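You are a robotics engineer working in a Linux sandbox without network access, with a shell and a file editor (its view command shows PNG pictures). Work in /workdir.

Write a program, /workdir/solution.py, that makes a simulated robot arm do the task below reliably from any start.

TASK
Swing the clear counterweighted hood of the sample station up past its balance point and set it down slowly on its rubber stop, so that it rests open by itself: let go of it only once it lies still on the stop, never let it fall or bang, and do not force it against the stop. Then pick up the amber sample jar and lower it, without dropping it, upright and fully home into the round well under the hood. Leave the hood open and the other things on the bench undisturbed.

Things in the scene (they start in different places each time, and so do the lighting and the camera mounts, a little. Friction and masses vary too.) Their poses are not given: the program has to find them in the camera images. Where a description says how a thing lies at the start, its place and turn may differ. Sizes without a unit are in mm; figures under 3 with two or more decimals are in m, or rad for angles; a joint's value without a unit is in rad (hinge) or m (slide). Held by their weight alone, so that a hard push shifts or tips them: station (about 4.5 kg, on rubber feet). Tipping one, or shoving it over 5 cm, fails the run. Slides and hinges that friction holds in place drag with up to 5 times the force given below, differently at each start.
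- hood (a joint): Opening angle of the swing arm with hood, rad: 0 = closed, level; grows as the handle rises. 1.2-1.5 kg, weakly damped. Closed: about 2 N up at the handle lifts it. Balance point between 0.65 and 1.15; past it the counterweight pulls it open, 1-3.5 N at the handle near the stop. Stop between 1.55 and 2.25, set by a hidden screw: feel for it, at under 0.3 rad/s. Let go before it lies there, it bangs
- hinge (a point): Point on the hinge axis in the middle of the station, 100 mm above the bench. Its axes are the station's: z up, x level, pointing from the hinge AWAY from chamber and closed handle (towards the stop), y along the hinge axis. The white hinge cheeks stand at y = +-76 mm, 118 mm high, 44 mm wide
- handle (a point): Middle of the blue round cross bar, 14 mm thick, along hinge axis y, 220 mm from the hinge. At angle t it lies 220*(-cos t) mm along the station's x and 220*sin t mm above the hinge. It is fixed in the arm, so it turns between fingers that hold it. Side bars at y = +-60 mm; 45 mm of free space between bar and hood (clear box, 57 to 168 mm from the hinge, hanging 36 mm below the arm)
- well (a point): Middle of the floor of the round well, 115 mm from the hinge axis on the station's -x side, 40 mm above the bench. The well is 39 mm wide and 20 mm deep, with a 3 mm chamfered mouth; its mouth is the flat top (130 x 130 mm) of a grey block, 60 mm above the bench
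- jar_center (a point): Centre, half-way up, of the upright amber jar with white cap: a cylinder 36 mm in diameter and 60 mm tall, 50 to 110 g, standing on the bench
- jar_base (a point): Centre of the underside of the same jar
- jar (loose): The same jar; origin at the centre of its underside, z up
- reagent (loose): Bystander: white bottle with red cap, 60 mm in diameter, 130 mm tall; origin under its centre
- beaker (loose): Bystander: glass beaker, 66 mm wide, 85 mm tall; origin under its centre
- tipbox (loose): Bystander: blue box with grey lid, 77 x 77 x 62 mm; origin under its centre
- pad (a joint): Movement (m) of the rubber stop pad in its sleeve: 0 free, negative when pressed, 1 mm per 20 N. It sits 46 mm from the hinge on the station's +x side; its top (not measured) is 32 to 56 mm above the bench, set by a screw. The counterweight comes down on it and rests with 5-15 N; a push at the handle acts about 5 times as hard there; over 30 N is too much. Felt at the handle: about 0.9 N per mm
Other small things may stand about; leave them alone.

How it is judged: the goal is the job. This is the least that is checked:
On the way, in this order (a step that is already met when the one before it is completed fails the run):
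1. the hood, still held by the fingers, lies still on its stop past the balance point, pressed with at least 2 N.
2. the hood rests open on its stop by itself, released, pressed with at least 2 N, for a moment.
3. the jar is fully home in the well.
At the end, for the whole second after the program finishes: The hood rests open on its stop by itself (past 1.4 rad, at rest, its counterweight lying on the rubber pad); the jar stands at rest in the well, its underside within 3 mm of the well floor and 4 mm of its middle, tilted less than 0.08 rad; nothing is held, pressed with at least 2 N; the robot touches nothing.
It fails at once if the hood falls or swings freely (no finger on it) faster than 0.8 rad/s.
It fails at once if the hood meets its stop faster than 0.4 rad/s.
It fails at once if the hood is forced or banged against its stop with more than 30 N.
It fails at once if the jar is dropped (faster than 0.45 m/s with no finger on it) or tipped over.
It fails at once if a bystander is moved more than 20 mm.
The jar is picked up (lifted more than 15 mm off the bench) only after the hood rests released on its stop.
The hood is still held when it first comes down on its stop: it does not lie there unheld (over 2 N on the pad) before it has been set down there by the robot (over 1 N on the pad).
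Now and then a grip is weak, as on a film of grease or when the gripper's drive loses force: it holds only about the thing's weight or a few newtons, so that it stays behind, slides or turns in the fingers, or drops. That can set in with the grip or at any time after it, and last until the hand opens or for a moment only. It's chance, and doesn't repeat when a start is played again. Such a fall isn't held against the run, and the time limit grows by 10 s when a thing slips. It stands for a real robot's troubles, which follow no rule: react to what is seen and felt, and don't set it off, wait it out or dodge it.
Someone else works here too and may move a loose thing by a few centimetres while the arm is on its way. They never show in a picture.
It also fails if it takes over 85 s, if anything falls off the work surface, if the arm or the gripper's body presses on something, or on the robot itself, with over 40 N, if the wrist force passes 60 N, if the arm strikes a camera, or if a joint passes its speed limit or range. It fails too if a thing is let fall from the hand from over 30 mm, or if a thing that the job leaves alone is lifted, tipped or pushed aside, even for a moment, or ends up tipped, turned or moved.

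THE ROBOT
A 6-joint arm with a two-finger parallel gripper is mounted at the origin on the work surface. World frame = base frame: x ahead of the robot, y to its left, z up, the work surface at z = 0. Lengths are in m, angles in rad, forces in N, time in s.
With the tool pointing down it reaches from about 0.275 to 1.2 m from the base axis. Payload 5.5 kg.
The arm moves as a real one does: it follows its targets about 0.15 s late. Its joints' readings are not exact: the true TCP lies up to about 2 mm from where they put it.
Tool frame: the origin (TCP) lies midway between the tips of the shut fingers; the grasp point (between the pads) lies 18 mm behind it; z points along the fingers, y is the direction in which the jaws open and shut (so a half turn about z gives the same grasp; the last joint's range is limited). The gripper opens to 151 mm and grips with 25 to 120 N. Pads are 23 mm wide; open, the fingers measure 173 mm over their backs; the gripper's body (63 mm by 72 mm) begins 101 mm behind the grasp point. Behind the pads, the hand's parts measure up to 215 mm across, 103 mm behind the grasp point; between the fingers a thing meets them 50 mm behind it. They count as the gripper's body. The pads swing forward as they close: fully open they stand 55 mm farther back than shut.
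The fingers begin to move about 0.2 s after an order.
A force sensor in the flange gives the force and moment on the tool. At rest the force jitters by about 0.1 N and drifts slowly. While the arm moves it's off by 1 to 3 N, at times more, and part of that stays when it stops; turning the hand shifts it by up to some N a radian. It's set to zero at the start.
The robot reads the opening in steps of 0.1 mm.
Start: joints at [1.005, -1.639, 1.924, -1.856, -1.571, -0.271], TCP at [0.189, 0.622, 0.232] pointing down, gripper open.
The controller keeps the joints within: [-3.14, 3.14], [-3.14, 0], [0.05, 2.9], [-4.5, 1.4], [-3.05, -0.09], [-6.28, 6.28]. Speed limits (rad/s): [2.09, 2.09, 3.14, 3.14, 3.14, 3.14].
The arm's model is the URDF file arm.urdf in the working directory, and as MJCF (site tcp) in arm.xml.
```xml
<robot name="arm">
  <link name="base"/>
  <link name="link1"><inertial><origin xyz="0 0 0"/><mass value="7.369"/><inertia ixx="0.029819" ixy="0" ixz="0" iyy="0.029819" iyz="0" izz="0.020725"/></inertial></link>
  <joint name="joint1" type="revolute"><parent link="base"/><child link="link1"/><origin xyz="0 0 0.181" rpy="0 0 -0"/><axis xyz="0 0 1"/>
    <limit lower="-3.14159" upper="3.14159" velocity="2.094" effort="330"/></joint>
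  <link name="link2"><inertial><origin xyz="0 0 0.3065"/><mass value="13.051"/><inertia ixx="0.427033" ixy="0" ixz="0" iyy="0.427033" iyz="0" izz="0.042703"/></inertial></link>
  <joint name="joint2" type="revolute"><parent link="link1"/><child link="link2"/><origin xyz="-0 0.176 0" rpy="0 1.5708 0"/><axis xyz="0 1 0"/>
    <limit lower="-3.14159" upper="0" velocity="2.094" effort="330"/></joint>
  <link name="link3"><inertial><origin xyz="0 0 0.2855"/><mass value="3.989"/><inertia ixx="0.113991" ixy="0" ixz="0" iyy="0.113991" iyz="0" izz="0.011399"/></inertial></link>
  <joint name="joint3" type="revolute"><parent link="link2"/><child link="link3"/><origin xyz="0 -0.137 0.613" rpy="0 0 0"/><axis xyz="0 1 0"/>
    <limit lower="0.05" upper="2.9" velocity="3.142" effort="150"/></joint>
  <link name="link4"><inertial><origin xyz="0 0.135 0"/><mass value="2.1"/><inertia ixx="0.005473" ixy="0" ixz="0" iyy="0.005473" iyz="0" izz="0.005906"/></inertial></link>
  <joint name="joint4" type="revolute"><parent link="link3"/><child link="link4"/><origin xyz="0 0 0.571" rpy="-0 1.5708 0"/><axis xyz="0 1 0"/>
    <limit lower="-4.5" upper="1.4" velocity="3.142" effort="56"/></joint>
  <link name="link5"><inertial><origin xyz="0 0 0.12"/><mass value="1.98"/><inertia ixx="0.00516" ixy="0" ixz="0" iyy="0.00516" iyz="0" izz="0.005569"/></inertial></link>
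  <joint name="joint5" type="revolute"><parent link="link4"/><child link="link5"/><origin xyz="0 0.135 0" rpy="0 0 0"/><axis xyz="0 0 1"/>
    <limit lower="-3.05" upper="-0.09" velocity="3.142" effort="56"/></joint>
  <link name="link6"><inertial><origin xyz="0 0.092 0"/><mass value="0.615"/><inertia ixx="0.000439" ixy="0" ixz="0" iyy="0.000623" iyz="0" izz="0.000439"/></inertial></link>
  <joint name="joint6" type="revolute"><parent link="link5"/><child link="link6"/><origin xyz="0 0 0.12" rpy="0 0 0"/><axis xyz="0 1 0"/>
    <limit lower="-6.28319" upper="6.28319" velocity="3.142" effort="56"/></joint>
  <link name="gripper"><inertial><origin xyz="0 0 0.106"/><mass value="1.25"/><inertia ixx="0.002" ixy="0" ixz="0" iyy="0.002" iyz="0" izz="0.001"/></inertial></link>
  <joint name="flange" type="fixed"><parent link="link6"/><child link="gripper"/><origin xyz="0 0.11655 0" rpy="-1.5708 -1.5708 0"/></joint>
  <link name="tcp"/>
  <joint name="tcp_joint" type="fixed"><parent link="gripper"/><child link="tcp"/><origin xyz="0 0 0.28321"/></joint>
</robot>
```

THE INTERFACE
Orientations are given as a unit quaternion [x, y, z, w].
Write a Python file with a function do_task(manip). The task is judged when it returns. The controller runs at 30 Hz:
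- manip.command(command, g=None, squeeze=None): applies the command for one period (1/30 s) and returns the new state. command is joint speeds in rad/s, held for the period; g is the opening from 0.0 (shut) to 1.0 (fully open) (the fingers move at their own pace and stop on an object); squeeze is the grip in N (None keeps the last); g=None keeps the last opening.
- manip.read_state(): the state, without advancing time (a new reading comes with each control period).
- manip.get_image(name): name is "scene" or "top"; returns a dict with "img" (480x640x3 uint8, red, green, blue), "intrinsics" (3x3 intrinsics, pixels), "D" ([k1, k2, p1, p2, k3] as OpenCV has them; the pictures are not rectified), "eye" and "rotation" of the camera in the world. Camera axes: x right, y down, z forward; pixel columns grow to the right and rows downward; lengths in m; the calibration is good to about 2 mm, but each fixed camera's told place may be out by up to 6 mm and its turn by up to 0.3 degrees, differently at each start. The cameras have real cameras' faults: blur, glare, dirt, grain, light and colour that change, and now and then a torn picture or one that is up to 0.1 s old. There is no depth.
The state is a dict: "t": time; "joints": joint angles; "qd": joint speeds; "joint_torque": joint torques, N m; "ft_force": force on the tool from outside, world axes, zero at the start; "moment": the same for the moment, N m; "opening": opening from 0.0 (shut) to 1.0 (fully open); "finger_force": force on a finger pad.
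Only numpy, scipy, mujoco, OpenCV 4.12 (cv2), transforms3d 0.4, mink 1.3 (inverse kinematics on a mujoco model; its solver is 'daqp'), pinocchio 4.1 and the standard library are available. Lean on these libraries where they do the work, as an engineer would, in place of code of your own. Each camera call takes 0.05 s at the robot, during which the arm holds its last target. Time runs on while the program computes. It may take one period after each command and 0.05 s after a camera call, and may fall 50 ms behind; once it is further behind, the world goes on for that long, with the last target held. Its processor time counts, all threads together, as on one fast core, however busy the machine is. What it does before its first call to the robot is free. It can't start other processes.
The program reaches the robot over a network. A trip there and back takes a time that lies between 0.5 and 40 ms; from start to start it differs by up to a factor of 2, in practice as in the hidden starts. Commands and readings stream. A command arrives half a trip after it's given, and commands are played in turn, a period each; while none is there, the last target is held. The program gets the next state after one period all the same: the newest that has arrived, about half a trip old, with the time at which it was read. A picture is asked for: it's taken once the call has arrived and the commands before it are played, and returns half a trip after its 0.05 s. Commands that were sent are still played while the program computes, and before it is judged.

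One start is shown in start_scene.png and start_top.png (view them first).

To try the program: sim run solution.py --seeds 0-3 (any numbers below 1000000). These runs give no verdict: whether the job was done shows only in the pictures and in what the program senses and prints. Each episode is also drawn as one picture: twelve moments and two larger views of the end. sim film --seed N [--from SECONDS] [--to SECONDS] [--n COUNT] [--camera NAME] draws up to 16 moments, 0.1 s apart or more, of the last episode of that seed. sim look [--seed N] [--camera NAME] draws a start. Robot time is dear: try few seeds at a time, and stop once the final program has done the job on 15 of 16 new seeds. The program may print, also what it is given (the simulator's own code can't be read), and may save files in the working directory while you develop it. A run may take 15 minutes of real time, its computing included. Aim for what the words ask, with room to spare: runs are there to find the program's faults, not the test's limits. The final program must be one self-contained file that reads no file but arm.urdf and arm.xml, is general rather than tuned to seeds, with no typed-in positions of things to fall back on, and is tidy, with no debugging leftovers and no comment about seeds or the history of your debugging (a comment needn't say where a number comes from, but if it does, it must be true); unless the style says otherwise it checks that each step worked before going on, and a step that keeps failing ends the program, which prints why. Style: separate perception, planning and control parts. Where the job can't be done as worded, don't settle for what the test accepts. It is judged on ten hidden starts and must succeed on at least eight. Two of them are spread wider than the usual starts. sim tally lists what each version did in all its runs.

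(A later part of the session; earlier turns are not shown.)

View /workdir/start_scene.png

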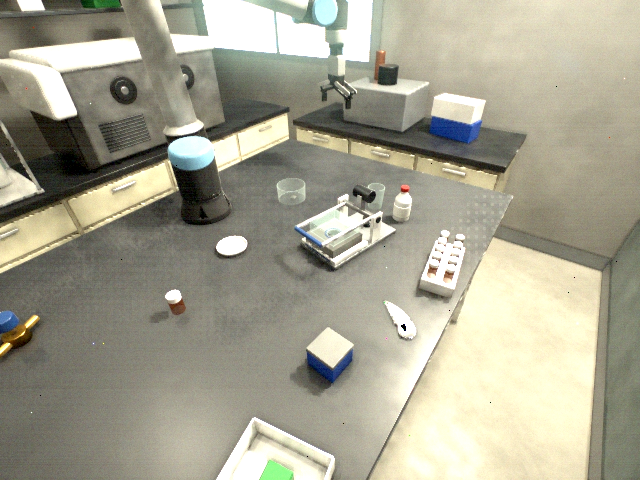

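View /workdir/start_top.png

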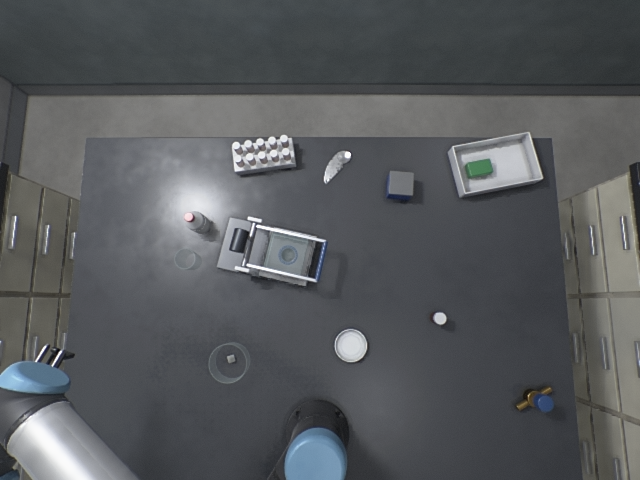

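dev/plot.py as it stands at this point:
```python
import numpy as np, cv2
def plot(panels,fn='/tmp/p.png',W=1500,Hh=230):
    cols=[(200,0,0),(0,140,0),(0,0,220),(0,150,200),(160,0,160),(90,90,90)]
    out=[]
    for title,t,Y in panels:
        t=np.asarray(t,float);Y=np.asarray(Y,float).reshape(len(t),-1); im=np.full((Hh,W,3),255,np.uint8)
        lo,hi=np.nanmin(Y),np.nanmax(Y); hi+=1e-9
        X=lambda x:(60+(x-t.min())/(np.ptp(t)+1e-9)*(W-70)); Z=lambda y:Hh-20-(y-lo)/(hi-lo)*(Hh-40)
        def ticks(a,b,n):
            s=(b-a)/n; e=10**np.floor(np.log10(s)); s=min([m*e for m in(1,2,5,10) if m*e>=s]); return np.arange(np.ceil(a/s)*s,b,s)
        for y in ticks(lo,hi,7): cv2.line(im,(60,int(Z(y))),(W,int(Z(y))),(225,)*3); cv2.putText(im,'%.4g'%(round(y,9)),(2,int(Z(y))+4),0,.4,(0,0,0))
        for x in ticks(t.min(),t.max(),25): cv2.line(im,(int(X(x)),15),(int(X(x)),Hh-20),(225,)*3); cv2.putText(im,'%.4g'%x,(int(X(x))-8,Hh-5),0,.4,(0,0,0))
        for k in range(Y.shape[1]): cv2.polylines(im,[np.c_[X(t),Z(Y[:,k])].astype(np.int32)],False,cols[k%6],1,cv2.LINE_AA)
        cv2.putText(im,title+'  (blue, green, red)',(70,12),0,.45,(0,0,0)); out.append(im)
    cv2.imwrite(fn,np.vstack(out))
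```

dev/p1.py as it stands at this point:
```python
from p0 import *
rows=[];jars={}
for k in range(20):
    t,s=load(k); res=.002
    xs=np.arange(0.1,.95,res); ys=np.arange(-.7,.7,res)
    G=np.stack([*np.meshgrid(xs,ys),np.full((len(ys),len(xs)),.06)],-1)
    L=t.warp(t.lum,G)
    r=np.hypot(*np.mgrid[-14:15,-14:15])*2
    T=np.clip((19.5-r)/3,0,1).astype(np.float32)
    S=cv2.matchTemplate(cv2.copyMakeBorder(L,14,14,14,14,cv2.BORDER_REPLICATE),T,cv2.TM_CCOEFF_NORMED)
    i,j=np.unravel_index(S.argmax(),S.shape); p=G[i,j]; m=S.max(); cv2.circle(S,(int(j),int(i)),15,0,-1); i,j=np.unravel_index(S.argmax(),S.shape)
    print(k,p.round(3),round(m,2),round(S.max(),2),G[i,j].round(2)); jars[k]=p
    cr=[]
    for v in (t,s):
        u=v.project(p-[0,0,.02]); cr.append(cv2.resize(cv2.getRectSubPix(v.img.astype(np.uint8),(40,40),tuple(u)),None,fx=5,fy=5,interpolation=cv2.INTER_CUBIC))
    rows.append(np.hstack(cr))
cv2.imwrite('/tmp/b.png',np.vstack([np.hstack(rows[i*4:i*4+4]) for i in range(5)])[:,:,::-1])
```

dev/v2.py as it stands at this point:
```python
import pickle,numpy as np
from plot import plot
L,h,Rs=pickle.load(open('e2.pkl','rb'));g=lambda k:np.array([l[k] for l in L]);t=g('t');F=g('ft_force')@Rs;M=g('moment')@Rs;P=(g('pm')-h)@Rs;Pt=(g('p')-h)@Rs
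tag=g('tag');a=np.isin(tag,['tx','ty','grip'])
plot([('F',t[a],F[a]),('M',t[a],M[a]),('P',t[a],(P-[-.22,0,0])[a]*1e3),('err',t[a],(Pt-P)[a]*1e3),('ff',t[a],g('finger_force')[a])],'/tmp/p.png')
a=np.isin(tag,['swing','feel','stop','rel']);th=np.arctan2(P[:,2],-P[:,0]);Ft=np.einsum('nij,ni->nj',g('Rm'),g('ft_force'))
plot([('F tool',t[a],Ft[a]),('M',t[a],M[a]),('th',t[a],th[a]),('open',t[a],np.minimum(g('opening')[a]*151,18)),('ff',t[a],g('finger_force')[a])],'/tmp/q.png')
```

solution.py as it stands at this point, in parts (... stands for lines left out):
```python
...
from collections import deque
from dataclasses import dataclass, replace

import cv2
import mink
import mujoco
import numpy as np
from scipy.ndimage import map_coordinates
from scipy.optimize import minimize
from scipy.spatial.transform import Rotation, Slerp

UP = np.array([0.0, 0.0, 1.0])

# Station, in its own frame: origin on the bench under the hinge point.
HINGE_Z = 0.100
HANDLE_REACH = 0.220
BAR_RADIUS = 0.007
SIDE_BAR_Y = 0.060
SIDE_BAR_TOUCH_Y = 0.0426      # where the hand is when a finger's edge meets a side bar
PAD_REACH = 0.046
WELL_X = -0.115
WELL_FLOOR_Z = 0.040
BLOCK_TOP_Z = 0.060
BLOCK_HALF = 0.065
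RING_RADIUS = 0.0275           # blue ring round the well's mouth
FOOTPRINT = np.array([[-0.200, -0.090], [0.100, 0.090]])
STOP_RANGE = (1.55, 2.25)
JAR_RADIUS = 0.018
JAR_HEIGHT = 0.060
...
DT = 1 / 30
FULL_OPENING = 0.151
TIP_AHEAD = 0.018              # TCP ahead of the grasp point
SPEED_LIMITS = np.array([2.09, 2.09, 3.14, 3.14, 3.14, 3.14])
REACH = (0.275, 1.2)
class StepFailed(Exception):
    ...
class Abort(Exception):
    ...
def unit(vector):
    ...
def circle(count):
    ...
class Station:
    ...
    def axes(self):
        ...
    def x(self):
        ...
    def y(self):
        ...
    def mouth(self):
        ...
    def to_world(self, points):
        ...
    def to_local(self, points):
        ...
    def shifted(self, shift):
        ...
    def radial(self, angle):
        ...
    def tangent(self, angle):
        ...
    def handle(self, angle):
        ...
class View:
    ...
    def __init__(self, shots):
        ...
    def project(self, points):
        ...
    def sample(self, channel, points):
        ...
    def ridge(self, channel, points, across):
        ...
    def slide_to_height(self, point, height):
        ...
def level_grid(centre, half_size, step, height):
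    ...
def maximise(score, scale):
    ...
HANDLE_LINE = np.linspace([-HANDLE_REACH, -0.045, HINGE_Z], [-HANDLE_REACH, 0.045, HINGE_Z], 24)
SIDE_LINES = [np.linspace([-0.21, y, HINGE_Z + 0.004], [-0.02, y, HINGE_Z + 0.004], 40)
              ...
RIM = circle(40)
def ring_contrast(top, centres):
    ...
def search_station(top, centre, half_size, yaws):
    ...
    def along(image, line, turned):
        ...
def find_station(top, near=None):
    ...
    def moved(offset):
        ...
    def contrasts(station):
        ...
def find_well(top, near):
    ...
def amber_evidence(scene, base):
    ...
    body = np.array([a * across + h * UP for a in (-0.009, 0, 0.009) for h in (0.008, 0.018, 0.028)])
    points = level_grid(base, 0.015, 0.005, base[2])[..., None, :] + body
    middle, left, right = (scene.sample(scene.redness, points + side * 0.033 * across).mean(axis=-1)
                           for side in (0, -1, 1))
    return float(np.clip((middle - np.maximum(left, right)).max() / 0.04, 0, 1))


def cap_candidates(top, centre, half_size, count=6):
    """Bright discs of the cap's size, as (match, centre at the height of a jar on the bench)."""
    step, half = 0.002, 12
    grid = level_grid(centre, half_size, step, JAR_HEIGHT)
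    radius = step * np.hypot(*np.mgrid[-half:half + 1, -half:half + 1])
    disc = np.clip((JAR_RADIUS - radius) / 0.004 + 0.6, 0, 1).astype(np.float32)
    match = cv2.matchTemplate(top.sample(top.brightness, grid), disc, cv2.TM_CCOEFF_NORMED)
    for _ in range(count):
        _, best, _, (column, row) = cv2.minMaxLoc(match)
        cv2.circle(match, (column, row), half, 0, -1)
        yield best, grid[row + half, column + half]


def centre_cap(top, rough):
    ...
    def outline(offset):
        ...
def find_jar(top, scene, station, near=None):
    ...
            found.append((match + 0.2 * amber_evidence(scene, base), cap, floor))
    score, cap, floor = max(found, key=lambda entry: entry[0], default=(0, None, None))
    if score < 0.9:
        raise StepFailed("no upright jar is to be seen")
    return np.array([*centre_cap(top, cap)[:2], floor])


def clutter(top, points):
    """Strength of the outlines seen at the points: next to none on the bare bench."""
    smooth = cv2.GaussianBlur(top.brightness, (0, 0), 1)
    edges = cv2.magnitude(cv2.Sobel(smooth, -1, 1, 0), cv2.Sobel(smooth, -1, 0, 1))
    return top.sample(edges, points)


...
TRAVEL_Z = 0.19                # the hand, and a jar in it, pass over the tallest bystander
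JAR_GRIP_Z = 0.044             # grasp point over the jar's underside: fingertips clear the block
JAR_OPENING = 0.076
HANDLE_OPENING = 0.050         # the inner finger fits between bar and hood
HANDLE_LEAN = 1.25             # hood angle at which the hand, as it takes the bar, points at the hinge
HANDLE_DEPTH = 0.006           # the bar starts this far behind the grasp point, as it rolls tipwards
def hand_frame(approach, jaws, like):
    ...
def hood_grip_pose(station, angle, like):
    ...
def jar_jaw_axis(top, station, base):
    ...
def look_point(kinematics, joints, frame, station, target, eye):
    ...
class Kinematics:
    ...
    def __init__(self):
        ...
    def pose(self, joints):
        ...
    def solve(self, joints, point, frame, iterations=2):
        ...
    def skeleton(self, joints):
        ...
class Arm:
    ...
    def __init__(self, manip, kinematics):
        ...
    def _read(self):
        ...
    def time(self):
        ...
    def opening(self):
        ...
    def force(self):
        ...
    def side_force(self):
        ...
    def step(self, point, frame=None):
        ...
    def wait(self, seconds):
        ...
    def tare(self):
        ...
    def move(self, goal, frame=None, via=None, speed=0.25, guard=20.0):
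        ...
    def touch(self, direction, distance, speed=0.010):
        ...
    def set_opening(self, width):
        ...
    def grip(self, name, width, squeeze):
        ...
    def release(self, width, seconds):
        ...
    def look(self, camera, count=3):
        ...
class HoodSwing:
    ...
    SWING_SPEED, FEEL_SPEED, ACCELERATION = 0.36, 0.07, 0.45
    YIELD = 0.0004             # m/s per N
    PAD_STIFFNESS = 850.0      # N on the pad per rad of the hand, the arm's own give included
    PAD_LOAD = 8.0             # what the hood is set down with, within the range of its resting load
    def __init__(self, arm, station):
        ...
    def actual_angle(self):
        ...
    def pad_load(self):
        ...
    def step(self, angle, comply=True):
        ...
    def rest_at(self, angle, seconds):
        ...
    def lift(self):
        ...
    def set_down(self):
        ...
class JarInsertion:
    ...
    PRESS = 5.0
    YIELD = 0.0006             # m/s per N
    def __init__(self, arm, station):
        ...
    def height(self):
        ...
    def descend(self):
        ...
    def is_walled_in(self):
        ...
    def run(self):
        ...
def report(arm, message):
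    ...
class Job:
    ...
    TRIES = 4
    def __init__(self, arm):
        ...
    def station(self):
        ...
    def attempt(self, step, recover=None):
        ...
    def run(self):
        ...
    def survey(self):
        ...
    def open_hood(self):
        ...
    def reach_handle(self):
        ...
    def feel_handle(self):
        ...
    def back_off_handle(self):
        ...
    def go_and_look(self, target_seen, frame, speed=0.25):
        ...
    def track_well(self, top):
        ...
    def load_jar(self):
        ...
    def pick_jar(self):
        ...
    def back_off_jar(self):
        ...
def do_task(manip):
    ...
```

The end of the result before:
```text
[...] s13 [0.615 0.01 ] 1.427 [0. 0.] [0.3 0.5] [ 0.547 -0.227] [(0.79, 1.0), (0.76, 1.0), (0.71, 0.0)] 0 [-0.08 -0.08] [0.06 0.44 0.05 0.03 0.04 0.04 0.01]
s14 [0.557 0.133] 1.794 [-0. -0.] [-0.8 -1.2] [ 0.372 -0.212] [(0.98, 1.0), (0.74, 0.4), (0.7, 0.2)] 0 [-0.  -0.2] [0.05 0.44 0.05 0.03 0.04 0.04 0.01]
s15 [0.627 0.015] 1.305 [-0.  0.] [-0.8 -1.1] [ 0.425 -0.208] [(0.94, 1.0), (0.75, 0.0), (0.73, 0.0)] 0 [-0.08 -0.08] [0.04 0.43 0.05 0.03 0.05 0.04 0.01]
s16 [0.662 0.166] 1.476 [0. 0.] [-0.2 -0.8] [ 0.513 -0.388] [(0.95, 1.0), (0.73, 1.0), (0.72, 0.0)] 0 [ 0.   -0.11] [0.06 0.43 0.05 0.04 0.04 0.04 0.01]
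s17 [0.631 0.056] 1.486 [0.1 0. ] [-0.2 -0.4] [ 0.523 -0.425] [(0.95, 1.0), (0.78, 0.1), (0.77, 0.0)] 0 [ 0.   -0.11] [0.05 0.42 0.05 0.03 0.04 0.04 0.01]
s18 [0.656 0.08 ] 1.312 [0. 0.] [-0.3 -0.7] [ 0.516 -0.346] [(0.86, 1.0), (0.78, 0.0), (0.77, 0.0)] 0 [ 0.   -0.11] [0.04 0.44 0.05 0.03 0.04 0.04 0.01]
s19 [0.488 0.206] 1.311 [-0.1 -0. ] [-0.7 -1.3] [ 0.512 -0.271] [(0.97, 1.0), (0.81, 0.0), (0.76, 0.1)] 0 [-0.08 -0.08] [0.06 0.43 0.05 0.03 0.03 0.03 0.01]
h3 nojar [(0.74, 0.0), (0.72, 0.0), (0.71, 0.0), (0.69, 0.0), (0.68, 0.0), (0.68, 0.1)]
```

```bash
cd /workdir; cat > dev/t2.py <<'E'
import sys,pickle,time; sys.path.insert(0,'/workdir')
from solution import *
def feat(top,c):
    c=centre_cap(top,c)
    rr=np.array([.003,.008,.013,.0155,.0205,.023,.028])
    S=top.sample(top.brightness,c+rr[:,None,None]*RIM)
    lvl=np.median(S[:3]); drop=lvl-S[5]; edge=(S[3]-S[4])/np.maximum(drop,.03)
    return np.array([np.percentile(drop,15),np.percentile(edge,25),S[:3].std()/max(np.median(drop),.02),np.percentile(S[2]-S[5],20)/max(np.median(drop),.02)])
for n in [f's{i}' for i in range(20)]:
    d=pickle.load(open(f'dev/data/{n}.pkl','rb')); top=View(d['top']); sc=View(d['scene'])
    c=[(m,amber_evidence(sc,p*[1,1,0]),feat(top,p),p) for m,p in cap_candidates(top,top.eye,.7,10)]
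    o=sorted(c[1:],key=lambda e:-e[2][1])
    print(n,round(c[0][0],2),c[0][2].round(2),'|',*[(round(e[0],2),round(e[1],1),e[2].round(2).tolist(),e[3][:2].round(2).tolist()) for e in o[:2]])
E
python dev/t2.py
```

```text
s0 0.98 [0.57 0.71 0.02 1.  ] | (0.73, 0.0, [0.009999999776482582, 0.2800000011920929, 0.25999999046325684, 0.5299999713897705], [0.16, 0.42]) (0.82, 0.2, [0.009999999776482582, 0.20999999344348907, 0.33000001311302185, 0.4699999988079071], [0.5, -0.15])
s1 0.95 [0.43 0.7  0.   0.96] | (0.74, 0.0, [0.009999999776482582, 0.23000000417232513, 0.1599999964237213, 0.3400000035762787], [0.56, -0.08]) (0.71, 1.0, [0.009999999776482582, 0.14000000059604645, 0.14000000059604645, 0.11999999731779099], [0.09, -0.65])
s2 0.98 [0.57 0.79 0.02 0.99] | (0.66, 0.0, [0.009999999776482582, 0.4099999964237213, 0.1599999964237213, 0.38999998569488525], [0.87, -0.5]) (0.65, 0.0, [0.019999999552965164, 0.25999999046325684, 0.3700000047683716, 0.44999998807907104], [0.55, 0.51])
s3 0.96 [0.55 0.67 0.02 0.99] | (0.7, 0.0, [0.019999999552965164, 0.3199999928474426, 0.23000000417232513, 0.46000000834465027], [0.67, 0.49]) (0.63, 0.0, [0.009999999776482582, 0.2199999988079071, 0.10999999940395355, 0.10000000149011612], [0.58, 0.13])
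s4 0.96 [0.53 0.67 0.   0.96] | (0.75, 0.0, [0.009999999776482582, 0.23000000417232513, 0.3700000047683716, 0.550000011920929], [-0.01, -0.29]) (0.69, 0.0, [0.009999999776482582, 0.1599999964237213, 0.46000000834465027, 0.4399999976158142], [0.76, 0.21])
s5 0.93 [0.31 0.43 0.   0.89] | (0.72, 0.1, [0.019999999552965164, 0.17000000178813934, 0.3400000035762787, 0.2199999988079071], [0.5, 0.48]) (0.74, 1.0, [0.019999999552965164, 0.17000000178813934, 0.10000000149011612, 0.10000000149011612], [0.09, -0.66])
s6 0.96 [0.51 0.7  0.01 0.94] | (0.71, 0.1, [0.019999999552965164, 0.25999999046325684, 0.30000001192092896, 0.41999998688697815], [0.04, -0.13]) (0.72, 0.0, [0.009999999776482582, 0.23000000417232513, 0.3799999952316284, 0.4300000071525574], [-0.02, 0.22])
s7 0.98 [0.59 0.74 0.01 1.  ] | (0.69, 0.1, [0.1899999976158142, 0.12999999523162842, 0.18000000715255737, 0.12999999523162842], [0.51, 0.35]) (0.67, 0.1, [0.0, 0.10000000149011612, 0.18000000715255737, 0.18000000715255737], [0.31, -0.17])
s8 0.98 [0.55 0.79 0.02 1.01] | (0.72, 0.0, [0.029999999329447746, 0.36000001430511475, 0.2199999988079071, 0.6299999952316284], [0.05, -0.55]) (0.67, 0.0, [0.009999999776482582, 0.25999999046325684, 0.2199999988079071, 0.4000000059604645], [0.59, 0.13])
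s9 0.87 [0.05 0.09 0.   0.22] | (0.7, 1.0, [0.009999999776482582, 0.3199999928474426, 0.20000000298023224, 0.14000000059604645], [0.1, -0.66]) (0.66, 0.0, [0.009999999776482582, 0.11999999731779099, 0.05999999865889549, -0.0], [0.9, 0.27])
s10 0.9 [0.5  0.83 0.02 0.98] | (0.64, 0.3, [0.019999999552965164, 0.23999999463558197, 0.2800000011920929, 0.30000001192092896], [-0.2, 0.12]) (0.66, 0.5, [0.15000000596046448, 0.1899999976158142, 0.20000000298023224, 0.15000000596046448], [0.89, 0.23])
s11 0.83 [0.07 0.16 0.   0.5 ] | (0.7, 0.4, [0.07000000029802322, 0.44999998807907104, 0.03999999910593033, 0.3499999940395355], [0.88, 0.27]) (0.81, 0.1, [0.029999999329447746, 0.3400000035762787, 0.23999999463558197, 0.5899999737739563], [0.77, 0.14])
s12 0.97 [0.54 0.83 0.02 1.01] | (0.68, 0.0, [0.009999999776482582, 0.11999999731779099, 0.20000000298023224, 0.10999999940395355], [1.02, 0.4]) (0.65, 0.0, [0.0, 0.10999999940395355, 0.20999999344348907, 0.10000000149011612], [1.05, -0.11])
s13 0.79 [0.25 0.61 0.21 0.38] | (0.65, 0.2, [0.019999999552965164, 0.4099999964237213, 0.18000000715255737, 0.36000001430511475], [0.87, -0.49]) (0.69, 0.3, [0.07000000029802322, 0.3499999940395355, 0.14000000059604645, 0.20000000298023224], [0.86, 0.23])
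s14 0.98 [0.55 0.8  0.01 0.99] | (0.65, 0.2, [0.07000000029802322, 0.27000001072883606, 0.10999999940395355, 0.23999999463558197], [0.52, 0.41]) (0.66, 0.9, [0.009999999776482582, 0.25, 0.33000001311302185, 0.550000011920929], [-0.14, 0.63])
s15 0.94 [0.42 0.73 0.   0.92] | (0.73, 0.0, [0.009999999776482582, 0.15000000596046448, 0.30000001192092896, 0.5], [1.01, -0.13]) (0.67, 0.0, [0.009999999776482582, 0.12999999523162842, 0.2199999988079071, 0.23999999463558197], [1.01, 0.65])
s16 0.95 [0.42 0.73 0.   0.95] | (0.64, 0.1, [0.05000000074505806, 0.47999998927116394, 0.10999999940395355, 0.41999998688697815], [0.63, 0.21]) (0.72, 0.0, [0.029999999329447746, 0.3100000023841858, 0.23000000417232513, 0.30000001192092896], [0.45, -0.62])
s17 0.95 [0.55 0.65 0.02 1.  ] | (0.77, 0.0, [0.009999999776482582, 0.3199999928474426, 0.3199999928474426, 0.800000011920929], [0.29, 0.63]) (0.75, 0.0, [0.009999999776482582, 0.25999999046325684, 0.20999999344348907, 0.5600000023841858], [0.37, 0.5])
s18 0.86 [0.12 0.16 0.   0.64] | (0.71, 0.0, [0.019999999552965164, 0.25, 0.3100000023841858, 0.4099999964237213], [1.05, -0.44]) (0.66, 0.0, [0.009999999776482582, 0.20999999344348907, 0.38999998569488525, 0.4699999988079071], [1.03, -0.31])
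s19 0.97 [0.54 0.85 0.02 1.03] | (0.7, 1.0, [0.029999999329447746, 0.14000000059604645, 0.20000000298023224, 0.12999999523162842], [0.11, -0.67]) (0.69, 0.1, [0.0, 0.10999999940395355, 0.14000000059604645, 0.20000000298023224], [1.06, -0.14])
```

```bash
cd /workdir; python - <<'E'
s=open('solution.py').read()
a=s.index('def cap_candidates'); b=s.index('def clutter')
s=s[:a]+'''def cap_candidates(top, centre, half_size, count=8):
    """Places, at the height of a jar on the bench, that look most like a bright disc of the cap's size."""
    step, half = 0.002, 13
    grid = level_grid(centre, half_size, step, JAR_HEIGHT)
    radius = step * np.hypot(*np.mgrid[-half:half + 1, -half:half + 1])
    disc = np.clip((JAR_RADIUS - radius) / 0.004 + 0.8, 0, 1).astype(np.float32)
    match = cv2.matchTemplate(top.sample(top.brightness, grid), disc, cv2.TM_CCOEFF_NORMED)
    for _ in range(count):
        column, row = cv2.minMaxLoc(match)[3]
        cv2.circle(match, (column, row), half, 0, -1)
        yield grid[row + half, column + half]


def cap_likeness(top, centre):
    """Near 1 for an evenly bright disc that is darker all round, near 0 or below for anything else."""
    inside = top.sample(top.brightness, centre + np.array([0.003, 0.008, 0.012])[:, None, None] * RIM)
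    drop = np.median(inside) - top.sample(top.brightness, centre + (JAR_RADIUS + 0.009) * RIM)
    return (np.percentile(drop, 15) - 3 * inside.std()) / max(np.median(drop), 0.08)


def centre_cap(top, rough):
    """The cap's centre to a fraction of a pixel. Its radius is left free, as bright light swells it."""
    radii = np.arange(0.012, 0.0271, 0.0005)
    profiles = top.sample(top.brightness, rough + radii[:, None, None] * RIM)
    level = (profiles[0] + profiles[-1]) / 2
    outline = radii[0] + np.clip((profiles - level) / np.maximum(profiles[0] - level, 0.01) / 2 + 0.5, 0, 1).sum(0) * 0.0005
    fit = least_squares(lambda v: RIM[:, :2] @ v[:2] + v[2] - outline, [0, 0, JAR_RADIUS],
                        loss="cauchy", f_scale=0.0007)
    return rough + [*fit.x[:2], 0]


def find_jar(top, scene, station, near=None):
    """Centre of the upright jar's underside: on the bench, on the station's block or in the well."""
    centre, half_size = (top.eye, 0.7) if near is None else (near, 0.11)
    found = []
    for cap in cap_candidates(top, centre, half_size):
        from_well = station.to_local(top.slide_to_height(cap, WELL_FLOOR_Z + JAR_HEIGHT))[:2] - [WELL_X, 0]
        floor = 0.0
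        if np.abs(from_well).max() < BLOCK_HALF:
            floor = WELL_FLOOR_Z if np.linalg.norm(from_well) < 0.008 else BLOCK_TOP_Z
        # The cap's white side widens its outline, so that lies a little below its top.
        cap = top.slide_to_height(cap, floor + JAR_HEIGHT - 0.004)
        base = np.array([cap[0], cap[1], floor])
        if REACH[0] < np.linalg.norm(base[:2]) < REACH[1]:
            found.append((cap_likeness(top, cap) + 0.5 * amber_evidence(scene, base), cap, floor))
    score, cap, floor = max(found, key=lambda entry: entry[0], default=(0, None, None))
    if score < 0.7:
        raise StepFailed("no upright jar is to be seen")
    return np.array([*centre_cap(top, cap)[:2], floor])


'''+s[b:]
s=s.replace("from scipy.optimize import minimize","from scipy.optimize import least_squares, minimize")
s=s.replace('''    level = (profiles[0] + profiles[-1]) / 2
    outline = radii[0] + np.clip((profiles - level) / np.maximum(profiles[0] - level, 0.01) / 2 + 0.5, 0, 1).sum(0) * 0.0005
''','''    on_cap = np.clip((profiles - profiles[-1]) / np.maximum(profiles[0] - profiles[-1], 0.02), 0, 1)
    outline = radii[0] + on_cap.mean(axis=0) * np.ptp(radii)
''')
open('solution.py','w').write(s)
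E
cat > dev/t2.py <<'E'
import sys,pickle,time; sys.path.insert(0,'/workdir')
from solution import *
ims=[]
for n in [f's{i}' for i in range(20)]:
    d=pickle.load(open(f'dev/data/{n}.pkl','rb')); top=View(d['top']); sc=View(d['scene'])
    c=sorted([(round(float(cap_likeness(top,p)),2),round(amber_evidence(sc,p*[1,1,0]),1),p) for p in cap_candidates(top,top.eye,.7)],key=lambda e:-e[0]-.5*e[1])
    print(n,[e[:2] for e in c[:3]])
    p=centre_cap(top,top.slide_to_height(c[0][2],.056)); g=level_grid(p,.035,.00025,.056); im=np.uint8(top.sample(top.brightness,g)*255); im=cv2.cvtColor(im,8); cv2.circle(im,(140,140),72,(0,0,255),1); ims.append(im)
cv2.imwrite('/tmp/b.png',np.vstack([np.hstack(ims[i*5:i*5+5]) for i in range(4)]))
E
python dev/t2.py
cat > dev/run.py <<'E'
import sys,pickle,time,os; sys.path.insert(0,'/workdir')
import numpy as np, solution
class W:
    def __init__(s,m): s.m=m; s.log=[]; s.img=[]
    def read_state(s): return s.m.read_state()
    def command(s,c,g=None,q=None):
        r=s.m.command(c,g,q); s.log.append(r); return r
    def get_image(s,n):
        r=s.m.get_image(n); s.img.append((n,s.log[-1]['t'] if s.log else 0,r)); return r
def do_task(m):
    w=W(m)
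    try: solution.do_task(w)
    finally:
        os.makedirs('/workdir/dev/logs',exist_ok=True); tag='%06d'%(int(abs(w.img[0][2]['eye'][0])*1e7)%1000000)
        pickle.dump((w.log,w.img),open(f'/workdir/dev/logs/{tag}.pkl','wb')); print('log',tag)
E
cat > dev/v.py <<'E'
import sys,pickle; sys.path.insert(0,'/workdir')
from solution import *
from plot import plot
L,I=pickle.load(open(f'/workdir/dev/logs/{sys.argv[1]}.pkl','rb')); k=Kinematics()
a,b=(float(x) for x in sys.argv[2:4]) if len(sys.argv)>2 else (0,999)
L=[l for l in L if a<=l['t']<=b]; g=lambda n:np.array([l[n] for l in L]); t=g('t'); PR=[k.pose(l['joints']) for l in L]; P=np.array([p for p,_ in PR]); R=np.array([r for _,r in PR]); z=R[:,:,2]
M=g('moment')-k.hand_moment*np.cross(z,-UP); S=np.cross(M,z)/k.wrist_lever; T=lambda F:np.einsum('nij,ni->nj',R,F)
plot([('F tool',t,T(g('ft_force'))),('side tool',t,T(S)[:,:2]),('P-Pend mm',t,(P-P[-1])*1e3),('open',t,g('opening')*151),('ff',t,g('finger_force'))],Hh=200)
E
sim run dev/run.py --seeds 3
```

View /tmp/b.png

```text
s0 [(0.92, 1.0), (0.42, 1.0), (0.06, 0.2)]
s1 [(0.93, 1.0), (0.62, 1.0), (-0.02, 0.3)]
s2 [(0.92, 1.0), (0.57, 1.0), (-0.07, 0.0)]
s3 [(0.93, 1.0), (0.25, 1.0), (0.14, 0.0)]
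s4 [(0.95, 1.0), (0.66, 1.0), (0.01, 0.1)]
s5 [(0.95, 1.0), (0.75, 1.0), (-0.03, 1.0)]
s6 [(0.93, 1.0), (0.18, 1.0), (0.24, 0.4)]
s7 [(0.95, 1.0), (0.54, 1.0), (0.39, 0.1)]
s8 [(0.94, 1.0), (0.37, 1.0), (0.4, 0.0)]
s9 [(0.89, 1.0), (0.43, 1.0), (0.17, 0.1)]
s10 [(0.9, 1.0), (0.65, 1.0), (0.03, 0.0)]
s11 [(0.78, 1.0), (0.39, 0.0), (0.1, 0.1)]
s12 [(0.93, 1.0), (0.69, 1.0), (-0.02, 0.0)]
s13 [(0.55, 1.0), (0.18, 1.0), (0.04, 0.0)]
s14 [(0.93, 1.0), (0.7, 1.0), (0.21, 0.2)]
s15 [(0.92, 1.0), (0.68, 0.8), (-0.04, 0.1)]
s16 [(0.92, 1.0), (0.63, 1.0), (0.34, 0.1)]
s17 [(0.93, 1.0), (0.76, 1.0), (0.02, 0.1)]
s18 [(0.93, 1.0), (-0.12, 0.8), (0.08, 0.0)]
s19 [(0.93, 1.0), (0.69, 1.0), (0.05, 0.0)]
seed 3: ran (57.28 s, 0.54 s of it while the program computed)
  peaks (forces smoothed over 0.04 s; joint_speed as a share of its limit): {'wrist_N': 10.03, 'joint_speed': 0.6}; upsets: ['station was moved 25 mm at 2.8 s']
  printed:
    [  0.0 s] station at [0.578 0.153], yaw 1.61
    [ 11.7 s] camera error by touch: [ 1.9 -2.4] mm
    [ 28.4 s] hood on its stop at 2.080 rad, with 8.5 N
    [ 30.7 s] hood rests open
    [ 35.0 s] jar at [ 0.563 -0.392  0.   ]
    [ 43.2 s] well seen [-0.6 -0.2] mm from where it was
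    [ 51.9 s] jar home at a height of 40.5 mm, [-0.2 -0.2] mm from the aim
    [ 55.5 s] jar seen 1.9 mm from the well's middle
    [ 55.5 s] done
    log 126609
seed 3 drawn, picture: /workdir/pics/film_24_3.png
1 run
```

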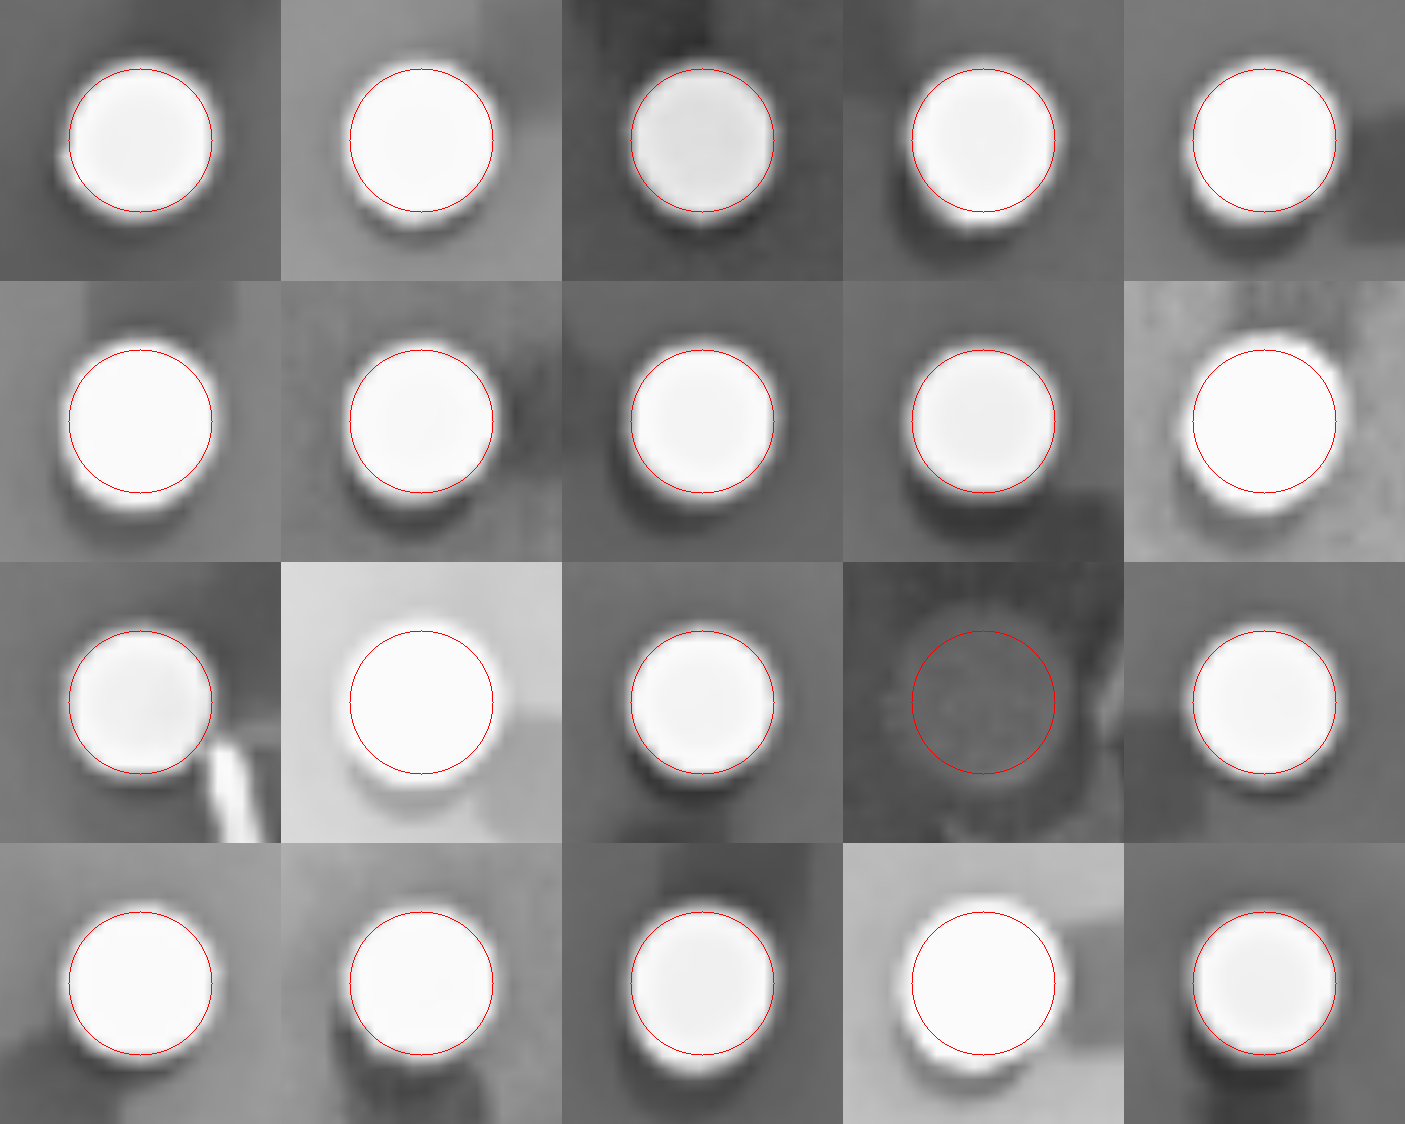

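```bash
cd /workdir; python - <<'E'
s=open('solution.py').read()
a=s.index('def cap_likeness'); b=s.index('def centre_cap')
s=s[:a]+'''def cap_likeness(top, centre):
    """Near 1 for an evenly white disc that is darker all round, near 0 or below for anything else."""
    face = centre + np.array([0.003, 0.008, 0.012])[:, None, None] * RIM
    around = centre + (JAR_RADIUS + 0.009) * RIM
    inside = top.sample(top.brightness, face)
    drop = np.median(inside) - top.sample(top.brightness, around)
    tint = max(np.median(top.sample(channel, face)) for channel in (top.blueness, top.redness))
    return (np.percentile(drop, 15) - 3 * inside.std()) / max(np.median(drop), 0.08) - 5 * max(tint - 0.1, 0)


'''+s[b:]
open('solution.py','w').write(s)
E
python dev/t2.py; cd dev; python v.py 126609 5 31; cp /tmp/p.png /tmp/q.png; python v.py 126609 42 53
```

View /workdir/pics/film_24_3.png

View /tmp/q.png

View /tmp/p.png

```text
s0 [(0.92, 1.0), (0.06, 0.2), (0.06, 0.1)]
s1 [(0.93, 1.0), (-0.02, 0.3), (0.05, 0.0)]
s2 [(0.92, 1.0), (-0.07, 1.0), (-0.07, 0.0)]
s3 [(0.93, 1.0), (0.14, 0.0), (0.06, 0.0)]
s4 [(0.95, 1.0), (-0.3, 1.0), (0.01, 0.1)]
s5 [(0.95, 1.0), (-0.03, 1.0), (-0.01, 0.9)]
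s6 [(0.93, 1.0), (0.24, 0.4), (0.19, 0.1)]
s7 [(0.95, 1.0), (0.39, 0.1), (-0.32, 1.0)]
s8 [(0.94, 1.0), (0.34, 1.0), (0.4, 0.0)]
s9 [(0.89, 1.0), (0.17, 0.1), (-0.3, 1.0)]
s10 [(0.9, 1.0), (-0.38, 1.0), (0.03, 0.0)]
s11 [(0.78, 1.0), (0.39, 0.0), (0.1, 0.1)]
s12 [(0.93, 1.0), (0.01, 1.0), (-0.02, 0.0)]
s13 [(0.18, 1.0), (-0.1, 1.0), (0.04, 0.0)]
s14 [(0.93, 1.0), (0.21, 0.2), (-0.21, 1.0)]
s15 [(0.92, 1.0), (-0.18, 0.8), (-0.04, 0.1)]
s16 [(0.92, 1.0), (0.32, 1.0), (0.34, 0.1)]
s17 [(0.93, 1.0), (-0.04, 1.0), (0.02, 0.1)]
s18 [(0.93, 1.0), (-0.12, 0.8), (0.08, 0.0)]
s19 [(0.93, 1.0), (0.1, 1.0), (0.05, 0.0)]
Traceback (most recent call last):
  File "/workdir/dev/v.py", line 4, in <module>
    L,I=pickle.load(open(f'/workdir/dev/logs/{sys.argv[1]}.pkl','rb')); k=Kinematics()
                                                                          ~~~~~~~~~~^^
  File "/workdir/solution.py", line 388, in __init__
    self.model = mujoco.MjModel.from_xml_path("arm.xml")
                 ~~~~~~~~~~~~~~~~~~~~~~~~~~~~^^^^^^^^^^^
ValueError: ParseXML: Error opening file 'arm.xml'
Traceback (most recent call last):
  File "/workdir/dev/v.py", line 4, in <module>
    L,I=pickle.load(open(f'/workdir/dev/logs/{sys.argv[1]}.pkl','rb')); k=Kinematics()
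                                                                          ~~~~~~~~~~^^
  File "/workdir/solution.py", line 388, in __init__
    self.model = mujoco.MjModel.from_xml_path("arm.xml")
                 ~~~~~~~~~~~~~~~~~~~~~~~~~~~~^^^^^^^^^^^
ValueError: ParseXML: Error opening file 'arm.xml'
```

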